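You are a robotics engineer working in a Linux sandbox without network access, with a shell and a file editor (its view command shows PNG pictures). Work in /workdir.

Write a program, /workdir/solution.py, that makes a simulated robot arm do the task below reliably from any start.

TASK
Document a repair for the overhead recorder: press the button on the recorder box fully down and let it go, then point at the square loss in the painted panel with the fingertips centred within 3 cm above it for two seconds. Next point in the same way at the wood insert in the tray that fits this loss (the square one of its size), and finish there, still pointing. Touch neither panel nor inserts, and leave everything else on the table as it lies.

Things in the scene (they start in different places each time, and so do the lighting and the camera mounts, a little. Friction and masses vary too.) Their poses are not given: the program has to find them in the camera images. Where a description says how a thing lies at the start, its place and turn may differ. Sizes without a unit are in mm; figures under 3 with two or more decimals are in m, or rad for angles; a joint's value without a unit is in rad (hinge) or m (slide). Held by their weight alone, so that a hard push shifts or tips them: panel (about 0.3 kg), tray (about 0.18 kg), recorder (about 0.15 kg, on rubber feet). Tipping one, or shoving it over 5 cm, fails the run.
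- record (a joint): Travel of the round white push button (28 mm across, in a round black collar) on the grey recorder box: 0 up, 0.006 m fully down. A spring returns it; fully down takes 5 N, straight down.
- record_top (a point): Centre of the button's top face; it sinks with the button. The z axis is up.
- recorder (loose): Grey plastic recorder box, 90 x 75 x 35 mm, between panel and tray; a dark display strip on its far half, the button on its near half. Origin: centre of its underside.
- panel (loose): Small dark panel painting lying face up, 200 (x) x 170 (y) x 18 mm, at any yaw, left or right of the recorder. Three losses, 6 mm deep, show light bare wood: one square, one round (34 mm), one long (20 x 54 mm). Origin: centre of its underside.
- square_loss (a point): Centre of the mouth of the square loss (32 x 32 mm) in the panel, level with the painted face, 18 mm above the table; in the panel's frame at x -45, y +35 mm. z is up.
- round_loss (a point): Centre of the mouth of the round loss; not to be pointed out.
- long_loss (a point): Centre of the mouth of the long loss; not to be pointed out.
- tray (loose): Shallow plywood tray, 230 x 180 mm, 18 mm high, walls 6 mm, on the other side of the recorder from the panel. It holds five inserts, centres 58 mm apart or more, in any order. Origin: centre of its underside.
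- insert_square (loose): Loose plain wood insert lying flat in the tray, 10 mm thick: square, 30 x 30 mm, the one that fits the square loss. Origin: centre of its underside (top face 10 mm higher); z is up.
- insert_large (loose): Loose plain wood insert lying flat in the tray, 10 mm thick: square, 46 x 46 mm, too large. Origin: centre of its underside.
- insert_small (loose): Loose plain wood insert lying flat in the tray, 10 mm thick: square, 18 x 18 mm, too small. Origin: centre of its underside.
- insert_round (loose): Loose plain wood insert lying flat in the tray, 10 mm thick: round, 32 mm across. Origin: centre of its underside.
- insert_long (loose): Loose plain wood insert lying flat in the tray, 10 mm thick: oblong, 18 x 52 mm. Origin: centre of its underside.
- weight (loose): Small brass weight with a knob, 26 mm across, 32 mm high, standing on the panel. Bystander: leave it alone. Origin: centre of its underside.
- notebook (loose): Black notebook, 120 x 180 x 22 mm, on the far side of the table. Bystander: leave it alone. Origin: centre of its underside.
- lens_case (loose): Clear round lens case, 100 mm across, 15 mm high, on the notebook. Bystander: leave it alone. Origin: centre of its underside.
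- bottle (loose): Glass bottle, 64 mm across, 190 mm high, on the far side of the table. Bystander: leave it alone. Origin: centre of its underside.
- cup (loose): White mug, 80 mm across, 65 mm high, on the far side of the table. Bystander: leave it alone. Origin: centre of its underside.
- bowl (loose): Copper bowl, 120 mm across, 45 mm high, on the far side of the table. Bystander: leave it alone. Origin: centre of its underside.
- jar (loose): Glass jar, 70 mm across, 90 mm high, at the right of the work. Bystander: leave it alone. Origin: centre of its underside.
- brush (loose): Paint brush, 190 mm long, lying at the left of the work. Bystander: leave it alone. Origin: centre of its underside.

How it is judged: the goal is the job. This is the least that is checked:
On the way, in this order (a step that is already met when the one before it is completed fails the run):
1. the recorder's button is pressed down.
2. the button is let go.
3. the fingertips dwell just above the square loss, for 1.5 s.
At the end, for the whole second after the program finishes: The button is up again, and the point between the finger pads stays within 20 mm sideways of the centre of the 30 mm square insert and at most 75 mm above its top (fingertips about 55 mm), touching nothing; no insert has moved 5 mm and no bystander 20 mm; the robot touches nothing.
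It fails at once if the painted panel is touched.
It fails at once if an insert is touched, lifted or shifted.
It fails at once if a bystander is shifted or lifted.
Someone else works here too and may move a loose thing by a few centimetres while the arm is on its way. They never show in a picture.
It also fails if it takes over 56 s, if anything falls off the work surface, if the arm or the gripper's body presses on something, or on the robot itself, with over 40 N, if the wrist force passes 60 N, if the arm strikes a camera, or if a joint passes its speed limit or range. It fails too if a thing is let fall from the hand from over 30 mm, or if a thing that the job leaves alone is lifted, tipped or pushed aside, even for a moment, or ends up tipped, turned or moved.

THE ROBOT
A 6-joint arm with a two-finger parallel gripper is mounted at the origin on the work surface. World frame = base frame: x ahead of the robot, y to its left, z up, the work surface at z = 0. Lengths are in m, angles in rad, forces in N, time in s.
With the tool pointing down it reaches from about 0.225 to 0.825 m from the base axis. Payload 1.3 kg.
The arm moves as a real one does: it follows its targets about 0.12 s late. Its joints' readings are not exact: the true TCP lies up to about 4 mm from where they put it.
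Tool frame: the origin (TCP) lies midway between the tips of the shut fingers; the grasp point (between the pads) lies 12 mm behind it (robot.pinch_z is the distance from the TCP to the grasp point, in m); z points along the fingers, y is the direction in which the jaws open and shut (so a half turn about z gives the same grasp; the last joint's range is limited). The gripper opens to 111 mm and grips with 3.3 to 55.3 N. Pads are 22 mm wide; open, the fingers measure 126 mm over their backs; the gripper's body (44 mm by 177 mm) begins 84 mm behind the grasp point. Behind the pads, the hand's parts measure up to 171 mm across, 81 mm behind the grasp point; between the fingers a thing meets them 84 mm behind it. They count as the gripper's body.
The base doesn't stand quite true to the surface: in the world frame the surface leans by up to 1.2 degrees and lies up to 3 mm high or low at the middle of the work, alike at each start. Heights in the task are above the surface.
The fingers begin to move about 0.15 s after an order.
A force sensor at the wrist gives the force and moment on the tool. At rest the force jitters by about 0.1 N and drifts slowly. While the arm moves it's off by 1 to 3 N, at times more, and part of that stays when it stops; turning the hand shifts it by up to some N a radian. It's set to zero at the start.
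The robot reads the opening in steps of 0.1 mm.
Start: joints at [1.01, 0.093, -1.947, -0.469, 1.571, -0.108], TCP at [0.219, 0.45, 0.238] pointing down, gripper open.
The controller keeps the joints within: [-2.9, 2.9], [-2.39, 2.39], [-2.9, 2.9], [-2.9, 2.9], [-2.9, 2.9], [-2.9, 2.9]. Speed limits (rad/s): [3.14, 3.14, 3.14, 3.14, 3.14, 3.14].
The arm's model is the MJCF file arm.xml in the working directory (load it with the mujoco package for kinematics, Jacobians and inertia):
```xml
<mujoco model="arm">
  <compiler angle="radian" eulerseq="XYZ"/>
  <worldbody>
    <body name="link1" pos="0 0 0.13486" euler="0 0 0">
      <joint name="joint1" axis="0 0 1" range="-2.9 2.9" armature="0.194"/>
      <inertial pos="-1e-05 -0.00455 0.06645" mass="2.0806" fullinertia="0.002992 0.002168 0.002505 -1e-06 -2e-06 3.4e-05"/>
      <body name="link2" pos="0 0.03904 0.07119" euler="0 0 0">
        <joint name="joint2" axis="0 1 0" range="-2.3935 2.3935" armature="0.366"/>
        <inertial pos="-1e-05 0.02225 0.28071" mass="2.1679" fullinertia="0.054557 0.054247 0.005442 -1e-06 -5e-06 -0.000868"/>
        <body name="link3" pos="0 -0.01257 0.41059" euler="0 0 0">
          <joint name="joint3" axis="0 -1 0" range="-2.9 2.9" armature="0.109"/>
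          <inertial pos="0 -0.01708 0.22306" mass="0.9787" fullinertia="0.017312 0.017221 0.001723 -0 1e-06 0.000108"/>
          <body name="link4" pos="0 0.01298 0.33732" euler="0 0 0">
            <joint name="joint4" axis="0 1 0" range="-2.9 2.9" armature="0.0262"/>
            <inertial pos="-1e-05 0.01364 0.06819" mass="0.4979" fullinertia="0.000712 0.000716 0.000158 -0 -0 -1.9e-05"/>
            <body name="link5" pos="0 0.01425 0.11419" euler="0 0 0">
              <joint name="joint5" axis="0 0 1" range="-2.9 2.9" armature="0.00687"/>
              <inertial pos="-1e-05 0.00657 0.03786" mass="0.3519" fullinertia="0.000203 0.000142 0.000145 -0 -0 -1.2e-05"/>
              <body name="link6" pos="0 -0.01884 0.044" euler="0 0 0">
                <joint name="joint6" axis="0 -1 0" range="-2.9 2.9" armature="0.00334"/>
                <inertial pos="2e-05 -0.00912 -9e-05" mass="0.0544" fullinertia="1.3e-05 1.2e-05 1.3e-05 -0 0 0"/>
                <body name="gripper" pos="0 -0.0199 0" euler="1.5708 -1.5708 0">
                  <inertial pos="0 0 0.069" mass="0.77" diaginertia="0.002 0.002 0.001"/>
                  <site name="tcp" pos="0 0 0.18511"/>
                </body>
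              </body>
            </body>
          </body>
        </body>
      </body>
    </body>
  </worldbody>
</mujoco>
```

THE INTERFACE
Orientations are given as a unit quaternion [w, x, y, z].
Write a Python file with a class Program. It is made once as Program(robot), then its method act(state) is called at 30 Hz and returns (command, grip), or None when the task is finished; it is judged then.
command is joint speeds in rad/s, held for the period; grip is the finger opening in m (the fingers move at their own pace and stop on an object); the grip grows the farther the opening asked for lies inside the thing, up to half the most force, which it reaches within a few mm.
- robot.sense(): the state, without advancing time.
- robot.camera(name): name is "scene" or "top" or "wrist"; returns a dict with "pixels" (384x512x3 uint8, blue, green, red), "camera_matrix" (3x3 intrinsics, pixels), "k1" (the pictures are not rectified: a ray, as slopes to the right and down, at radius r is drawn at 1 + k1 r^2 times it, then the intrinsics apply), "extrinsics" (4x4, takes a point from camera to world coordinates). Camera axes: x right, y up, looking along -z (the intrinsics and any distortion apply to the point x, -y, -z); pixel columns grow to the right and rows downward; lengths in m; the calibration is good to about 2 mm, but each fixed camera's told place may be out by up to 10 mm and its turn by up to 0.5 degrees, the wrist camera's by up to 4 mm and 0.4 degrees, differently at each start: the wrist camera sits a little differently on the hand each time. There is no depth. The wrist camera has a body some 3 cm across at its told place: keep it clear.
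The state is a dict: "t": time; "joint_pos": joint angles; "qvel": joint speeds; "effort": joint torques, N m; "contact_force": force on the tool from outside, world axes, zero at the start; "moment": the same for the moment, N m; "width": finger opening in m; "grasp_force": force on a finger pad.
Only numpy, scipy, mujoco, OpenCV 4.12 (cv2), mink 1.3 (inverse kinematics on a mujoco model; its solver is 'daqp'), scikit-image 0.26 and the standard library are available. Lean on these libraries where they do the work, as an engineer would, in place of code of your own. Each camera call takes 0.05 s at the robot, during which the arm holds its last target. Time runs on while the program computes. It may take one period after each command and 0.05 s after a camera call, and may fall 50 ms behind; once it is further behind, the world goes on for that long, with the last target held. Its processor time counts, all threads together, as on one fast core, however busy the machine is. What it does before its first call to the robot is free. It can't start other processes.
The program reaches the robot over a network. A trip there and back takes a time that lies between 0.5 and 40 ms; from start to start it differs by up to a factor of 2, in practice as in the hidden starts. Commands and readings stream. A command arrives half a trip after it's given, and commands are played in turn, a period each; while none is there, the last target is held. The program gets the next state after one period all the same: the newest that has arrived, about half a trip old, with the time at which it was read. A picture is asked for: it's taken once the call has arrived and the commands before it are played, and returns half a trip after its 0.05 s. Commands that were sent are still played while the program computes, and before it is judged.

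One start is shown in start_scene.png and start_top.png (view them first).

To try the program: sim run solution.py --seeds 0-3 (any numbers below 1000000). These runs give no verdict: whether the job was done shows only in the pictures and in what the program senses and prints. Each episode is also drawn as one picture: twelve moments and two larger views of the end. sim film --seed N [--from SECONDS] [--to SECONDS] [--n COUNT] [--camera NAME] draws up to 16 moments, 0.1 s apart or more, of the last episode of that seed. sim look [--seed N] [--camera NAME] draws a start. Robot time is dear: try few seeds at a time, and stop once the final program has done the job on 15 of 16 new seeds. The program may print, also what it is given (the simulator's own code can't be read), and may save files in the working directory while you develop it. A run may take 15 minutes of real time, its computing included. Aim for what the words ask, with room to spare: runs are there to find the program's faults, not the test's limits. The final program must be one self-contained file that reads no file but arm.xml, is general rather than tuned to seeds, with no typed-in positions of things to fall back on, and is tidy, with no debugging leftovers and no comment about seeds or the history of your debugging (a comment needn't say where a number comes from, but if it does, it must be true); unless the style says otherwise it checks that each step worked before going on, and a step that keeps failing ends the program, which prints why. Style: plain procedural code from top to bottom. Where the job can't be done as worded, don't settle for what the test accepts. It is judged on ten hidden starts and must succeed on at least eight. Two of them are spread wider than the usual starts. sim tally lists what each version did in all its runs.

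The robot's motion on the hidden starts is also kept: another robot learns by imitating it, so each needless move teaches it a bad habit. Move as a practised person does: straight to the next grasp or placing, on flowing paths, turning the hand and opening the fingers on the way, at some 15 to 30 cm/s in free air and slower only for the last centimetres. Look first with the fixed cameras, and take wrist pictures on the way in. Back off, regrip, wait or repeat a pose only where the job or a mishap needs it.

View /workdir/start_scene.png

View /workdir/start_top.png

```bash
cd /workdir; ls -la; cat arm.xml; sim --help; sim run --help; sim look --help; sim film --help; nproc
```

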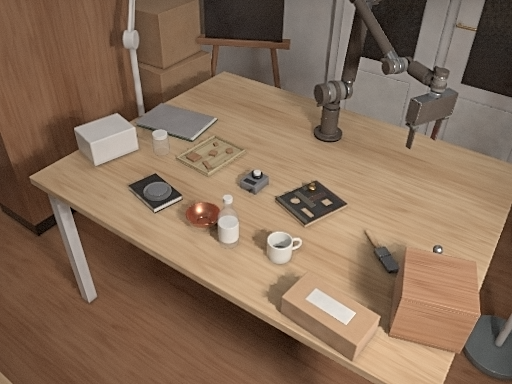

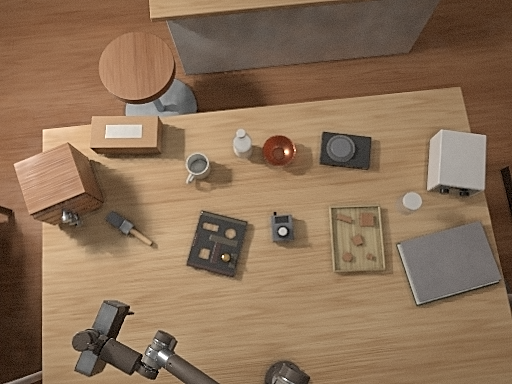

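```text
total 600
drwxr-xr-x  3 agent agent   4096 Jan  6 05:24 .
drwxr-xr-x 23 root  root    4096 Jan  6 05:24 ..
-rw-r--r--  1 agent agent   2086 Jan  1  1970 arm.xml
drwxr-xr-x  2 agent agent   4096 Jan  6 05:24 pics
-rw-r--r--  1 agent agent 288535 Jan  1  1970 start_scene.png
-rw-r--r--  1 agent agent 304598 Jan  1  1970 start_top.png
<mujoco model="arm">
  <compiler angle="radian" eulerseq="XYZ"/>
  <worldbody>
    <body name="link1" pos="0 0 0.13486" euler="0 0 0">
      <joint name="joint1" axis="0 0 1" range="-2.9 2.9" armature="0.194"/>
      <inertial pos="-1e-05 -0.00455 0.06645" mass="2.0806" fullinertia="0.002992 0.002168 0.002505 -1e-06 -2e-06 3.4e-05"/>
      <body name="link2" pos="0 0.03904 0.07119" euler="0 0 0">
        <joint name="joint2" axis="0 1 0" range="-2.3935 2.3935" armature="0.366"/>
        <inertial pos="-1e-05 0.02225 0.28071" mass="2.1679" fullinertia="0.054557 0.054247 0.005442 -1e-06 -5e-06 -0.000868"/>
        <body name="link3" pos="0 -0.01257 0.41059" euler="0 0 0">
          <joint name="joint3" axis="0 -1 0" range="-2.9 2.9" armature="0.109"/>
          <inertial pos="0 -0.01708 0.22306" mass="0.9787" fullinertia="0.017312 0.017221 0.001723 -0 1e-06 0.000108"/>
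          <body name="link4" pos="0 0.01298 0.33732" euler="0 0 0">
            <joint name="joint4" axis="0 1 0" range="-2.9 2.9" armature="0.0262"/>
            <inertial pos="-1e-05 0.01364 0.06819" mass="0.4979" fullinertia="0.000712 0.000716 0.000158 -0 -0 -1.9e-05"/>
            <body name="link5" pos="0 0.01425 0.11419" euler="0 0 0">
              <joint name="joint5" axis="0 0 1" range="-2.9 2.9" armature="0.00687"/>
              <inertial pos="-1e-05 0.00657 0.03786" mass="0.3519" fullinertia="0.000203 0.000142 0.000145 -0 -0 -1.2e-05"/>
              <body name="link6" pos="0 -0.01884 0.044" euler="0 0 0">
                <joint name="joint6" axis="0 -1 0" range="-2.9 2.9" armature="0.00334"/>
                <inertial pos="2e-05 -0.00912 -9e-05" mass="0.0544" fullinertia="1.3e-05 1.2e-05 1.3e-05 -0 0 0"/>
                <body name="gripper" pos="0 -0.0199 0" euler="1.5708 -1.5708 0">
                  <inertial pos="0 0 0.069" mass="0.77" diaginertia="0.002 0.002 0.001"/>
                  <site name="tcp" pos="0 0 0.18511"/>
                </body>
              </body>
            </body>
          </body>
        </body>
      </body>
    </body>
  </worldbody>
</mujoco>usage: sim [-h] {run,look,film,tally} ...

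positional arguments:
  {run,look,film,tally}

options:
  -h, --help            show this help message and exit
usage: sim run [-h] [--seeds SEEDS] [--film] program

positional arguments:
  program

options:
  -h, --help     show this help message and exit
  --seeds SEEDS
  --film
usage: sim look [-h] [--seed SEED] [--camera CAMERA]

options:
  -h, --help       show this help message and exit
  --seed SEED
  --camera CAMERA
usage: sim film [-h] [--seed SEED] [--from START] [--to STOP] [--n N]
                [--camera CAMERA]

options:
  -h, --help       show this help message and exit
  --seed SEED
  --from START
  --to STOP
  --n N
  --camera CAMERA
4
```

```bash
cd /workdir; mkdir -p dev; cat > probe.py <<'E'
import numpy as np, pickle, time, os
class Program:
    def __init__(s, robot):
        s.r=robot
        print([a for a in dir(robot) if not a.startswith('_')], robot.pinch_z)
    def act(s, st):
        d={n:s.r.camera(n) for n in ('top','scene','wrist')}
        d['state']=st
        np.set_printoptions(precision=4,suppress=True)
        for n in ('top','scene','wrist'): print(n,{k:v for k,v in d[n].items() if k!='pixels'})
        print(st)
        pickle.dump(d,open('dev/start_%d.pkl'%(time.time_ns()//1000%10**10),'wb'))
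        return None
E
time sim run probe.py --seeds 0-1; ls dev pics; sim look --seed 2 --camera wrist; sim tally
```

```text
seed 0: ran (1.45 s)
  peaks (forces smoothed over 0.04 s; joint_speed as a share of its limit): {'wrist_N': 1.85, 'joint_speed': 0.02}
  printed:
    ['MotionError', 'camera', 'pinch_z', 'sense'] 0.0115
    top {'camera_matrix': array([[432.1735,   0.    , 260.022 ],
           [  0.    , 432.1735, 195.1943],
           [  0.    ,   0.    ,   1.    ]]), 'k1': -0.019980113420277435, 'extrinsics': array([[-0.0243,  0.9812, -0.1916,  0.3291],
           [-0.9997, -0.0254, -0.0028,  0.0138],
           [-0.0076,  0.1915,  0.9815,  1.5153],
           [ 0.    ,  0.    ,  0.    ,  1.    ]])}
    scene {'camera_matrix': array([[460.3608,   0.    , 258.2464],
           [  0.    , 460.3608, 193.2975],
           [  0.    ,   0.    ,   1.    ]]), 'k1': -0.06738142985094521, 'extrinsics': array([[-0.5628, -0.5079,  0.6522,  1.6646],
           [ 0.8262, -0.3687,  0.4259,  0.7396],
           [ 0.0242,  0.7785,  0.6271,  1.0919],
           [ 0.    ,  0.    ,  0.    ,  1.    ]])}
    wrist {'camera_matrix': array([[388.7439,   0.    , 253.778 ],
           [  0.    , 388.7439, 195.0024],
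           [  0.    ,   0.    ,   1.    ]]), 'k1': -0.12133556363617275, 'extrinsics': array([[ 0.9014,  0.4121,  0.1327,  0.2282],
           [-0.4329,  0.8639,  0.2575,  0.5273],
           [-0.0085, -0.2896,  0.9571,  0.3882],
           [ 0.    ,  0.    ,  0.    ,  1.    ]])}
    {'t': 0.0, 'joint_pos': array([ 1.0147,  0.104 , -1.9539, -0.4596,  1.5762, -0.1076]), 'qvel': array([ 0.0107, -0.0401,  0.0488, -0.0616, -0.0051,  0.0021]), 'effort': array([ -0.1686, -10.6174,   8.0909,  -1.8281,  -0.0124,   0.0037]), 'contact_force': array([0., 0., 0.]), 'moment': array([-0.    , -0.0004,  0.0002]), 'grasp_force': 0.0, 'width': 0.111144}
seed 1: ran (1.45 s)
  peaks (forces smoothed over 0.04 s; joint_speed as a share of its limit): {'wrist_N': 1.85, 'joint_speed': 0.02}
  printed:
    ['MotionError', 'camera', 'pinch_z', 'sense'] 0.0115
    top {'camera_matrix': array([[432.1735,   0.    , 260.022 ],
           [  0.    , 432.1735, 195.1943],
           [  0.    ,   0.    ,   1.    ]]), 'k1': -0.019980113420277435, 'extrinsics': array([[-0.0361,  0.9798, -0.1969,  0.306 ],
           [-0.9992, -0.0385, -0.0085,  0.0255],
           [-0.0159,  0.1964,  0.9804,  1.5342],
           [ 0.    ,  0.    ,  0.    ,  1.    ]])}
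    scene {'camera_matrix': array([[460.3608,   0.    , 258.2464],
           [  0.    , 460.3608, 193.2975],
           [  0.    ,   0.    ,   1.    ]]), 'k1': -0.06738142985094521, 'extrinsics': array([[-0.5491, -0.5107,  0.6616,  1.6689],
           [ 0.8355, -0.3544,  0.4199,  0.7173],
           [ 0.02  ,  0.7833,  0.6213,  1.0511],
           [ 0.    ,  0.    ,  0.    ,  1.    ]])}
    wrist {'camera_matrix': array([[388.7439,   0.    , 253.778 ],
           [  0.    , 388.7439, 195.0024],
           [  0.    ,   0.    ,   1.    ]]), 'k1': -0.12133556363617275, 'extrinsics': array([[ 0.9014,  0.4121,  0.1327,  0.2282],
           [-0.4329,  0.8639,  0.2575,  0.5273],
           [-0.0085, -0.2896,  0.9571,  0.3882],
           [ 0.    ,  0.    ,  0.    ,  1.    ]])}
    {'t': 0.0, 'joint_pos': array([ 1.0147,  0.104 , -1.9539, -0.4596,  1.5762, -0.1076]), 'qvel': array([ 0.01  , -0.0396,  0.049 , -0.0612, -0.0031,  0.0031]), 'effort': array([ -0.1666, -10.6295,   8.0955,  -1.8268,  -0.0023,   0.0085]), 'contact_force': array([0., 0., 0.]), 'moment': array([0.0047, 0.0032, 0.0018]), 'grasp_force': 0.0, 'width': 0.111144}
2 run
dev:
start_3331829429.pkl
start_3331883075.pkl

pics:
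picture: /workdir/pics/look_1.png
version 1, probe.py: 2 runs, on seeds 0-1; peak wrist force 2 N, highest fall 0 mm, largest shift of a thing to be left alone 0 mm
The program as it stands hasn't run.

real	0m3.158s
user	0m0.029s
sys	0m0.007s
```

```bash
cd /workdir; for s in 2 3 4 5 6 7 8 9; do sim look --seed $s --camera top; done; python -c "
import cv2,numpy as np
ims=[cv2.imread(f'pics/look_{i}.png') for i in range(2,10)]
print(ims[0].shape)
cv2.imwrite('dev/m.png',np.vstack([np.hstack(ims[i:i+3]) for i in (0,3,5)]))
"
cat > dev/k.py <<'E'
import mujoco,numpy as np,pickle,glob
np.set_printoptions(precision=4,suppress=True)
m=mujoco.MjModel.from_xml_path('arm.xml');d=mujoco.MjData(m)
for f in glob.glob('dev/start_*.pkl'):
    D=pickle.load(open(f,'rb'))
    d.qpos[:]=D['state']['joint_pos'];mujoco.mj_forward(m,d)
    T=np.eye(4);T[:3,:3]=d.site_xmat[0].reshape(3,3);T[:3,3]=d.site_xpos[0]
    print(T);print(np.linalg.inv(T)@D['wrist']['extrinsics'])
E
python dev/k.py
```

View /workdir/pics/look_1.png

View /workdir/dev/m.png

```text
picture: /workdir/pics/look_2.png
picture: /workdir/pics/look_3.png
picture: /workdir/pics/look_4.png
picture: /workdir/pics/look_5.png
picture: /workdir/pics/look_6.png
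picture: /workdir/pics/look_7.png
picture: /workdir/pics/look_8.png
picture: /workdir/pics/look_9.png
(384, 512, 3)
[[ 0.4334  0.901  -0.0191  0.2135]
 [ 0.9008 -0.4338 -0.0205  0.4474]
 [-0.0267 -0.0083 -0.9996  0.2284]
 [ 0.      0.      0.      1.    ]]
[[ 0.001   0.9645  0.2639  0.0741]
 [ 1.     -0.001  -0.0001 -0.0227]
 [ 0.0002  0.2639 -0.9645 -0.1616]
 [ 0.      0.      0.      1.    ]]
[[ 0.4334  0.901  -0.0191  0.2135]
 [ 0.9008 -0.4338 -0.0205  0.4474]
 [-0.0267 -0.0083 -0.9996  0.2284]
 [ 0.      0.      0.      1.    ]]
[[ 0.001   0.9645  0.2639  0.0741]
 [ 1.     -0.001  -0.0001 -0.0227]
 [ 0.0002  0.2639 -0.9645 -0.1616]
 [ 0.      0.      0.      1.    ]]
```

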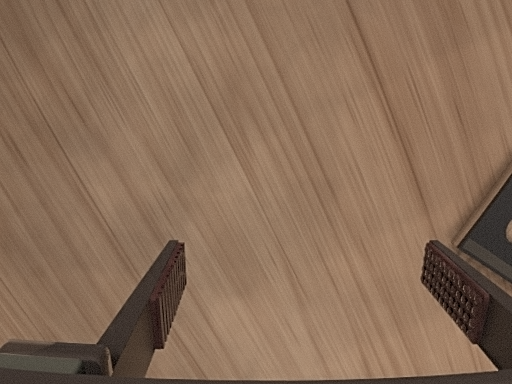

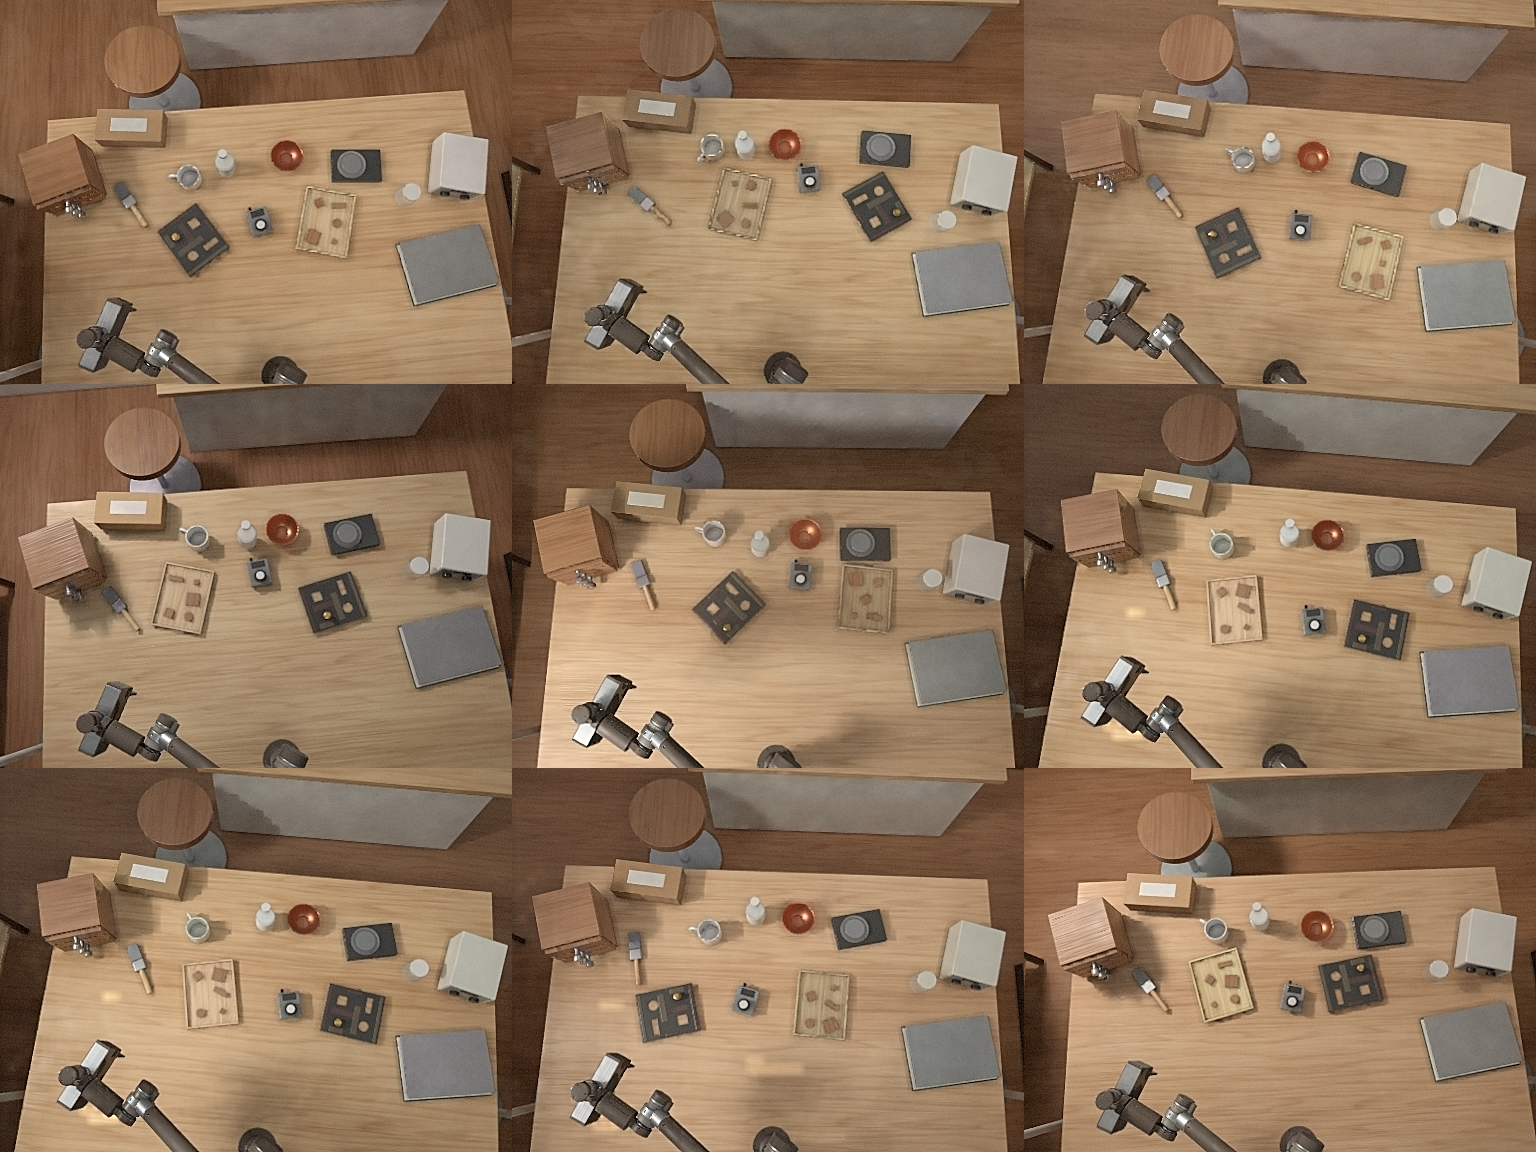

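```bash
cd /workdir; sed -i '/print(/d;/for n in (.top.,.scene.,.wrist.): print/d' probe.py; cat probe.py; sim run probe.py --seeds 2-7 >/dev/null; cat > dev/o.py <<'E'
import cv2,numpy as np,pickle,glob
def project(c,P):
    E=c['extrinsics'];p=(P-E[:3,3])@E[:3,:3]
    x=p[...,0]/-p[...,2];y=p[...,1]/p[...,2];s=1+c['k1']*(x*x+y*y);K=c['camera_matrix']
    return np.stack([K[0,0]*x*s+K[0,2],K[1,1]*y*s+K[1,2]],-1)
def ortho(c,z=0.018,r=0.001):
    X,Y=np.meshgrid(np.arange(0.85,0.3,-r),np.arange(0.5,-0.5,-r),indexing='ij')
    uv=project(c,np.stack([X,Y,X*0+z],-1)).astype(np.float32)
    return cv2.remap(c['pixels'],uv,None,cv2.INTER_CUBIC)
if __name__=='__main__':
    Ds=[pickle.load(open(f,'rb')) for f in sorted(glob.glob('dev/start_*.pkl'))]
    o=[ortho(D['top']) for D in Ds]
    cv2.imwrite('dev/m.png',np.vstack([np.hstack(o[i:i+2]) for i in (0,2,4,6)]))
    o=[D['wrist']['pixels'] for D in Ds]
    cv2.imwrite('dev/m2.png',np.vstack([np.hstack(o[i:i+4]) for i in (0,4)]))
E
python dev/o.py
```

View /workdir/dev/m.png

View /workdir/dev/m2.png

```text
import numpy as np, pickle, time, os
class Program:
    def __init__(s, robot):
        s.r=robot
    def act(s, st):
        d={n:s.r.camera(n) for n in ('top','scene','wrist')}
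        d['state']=st
        np.set_printoptions(precision=4,suppress=True)
        pickle.dump(d,open('dev/start_%d.pkl'%(time.time_ns()//1000%10**10),'wb'))
        return None
```

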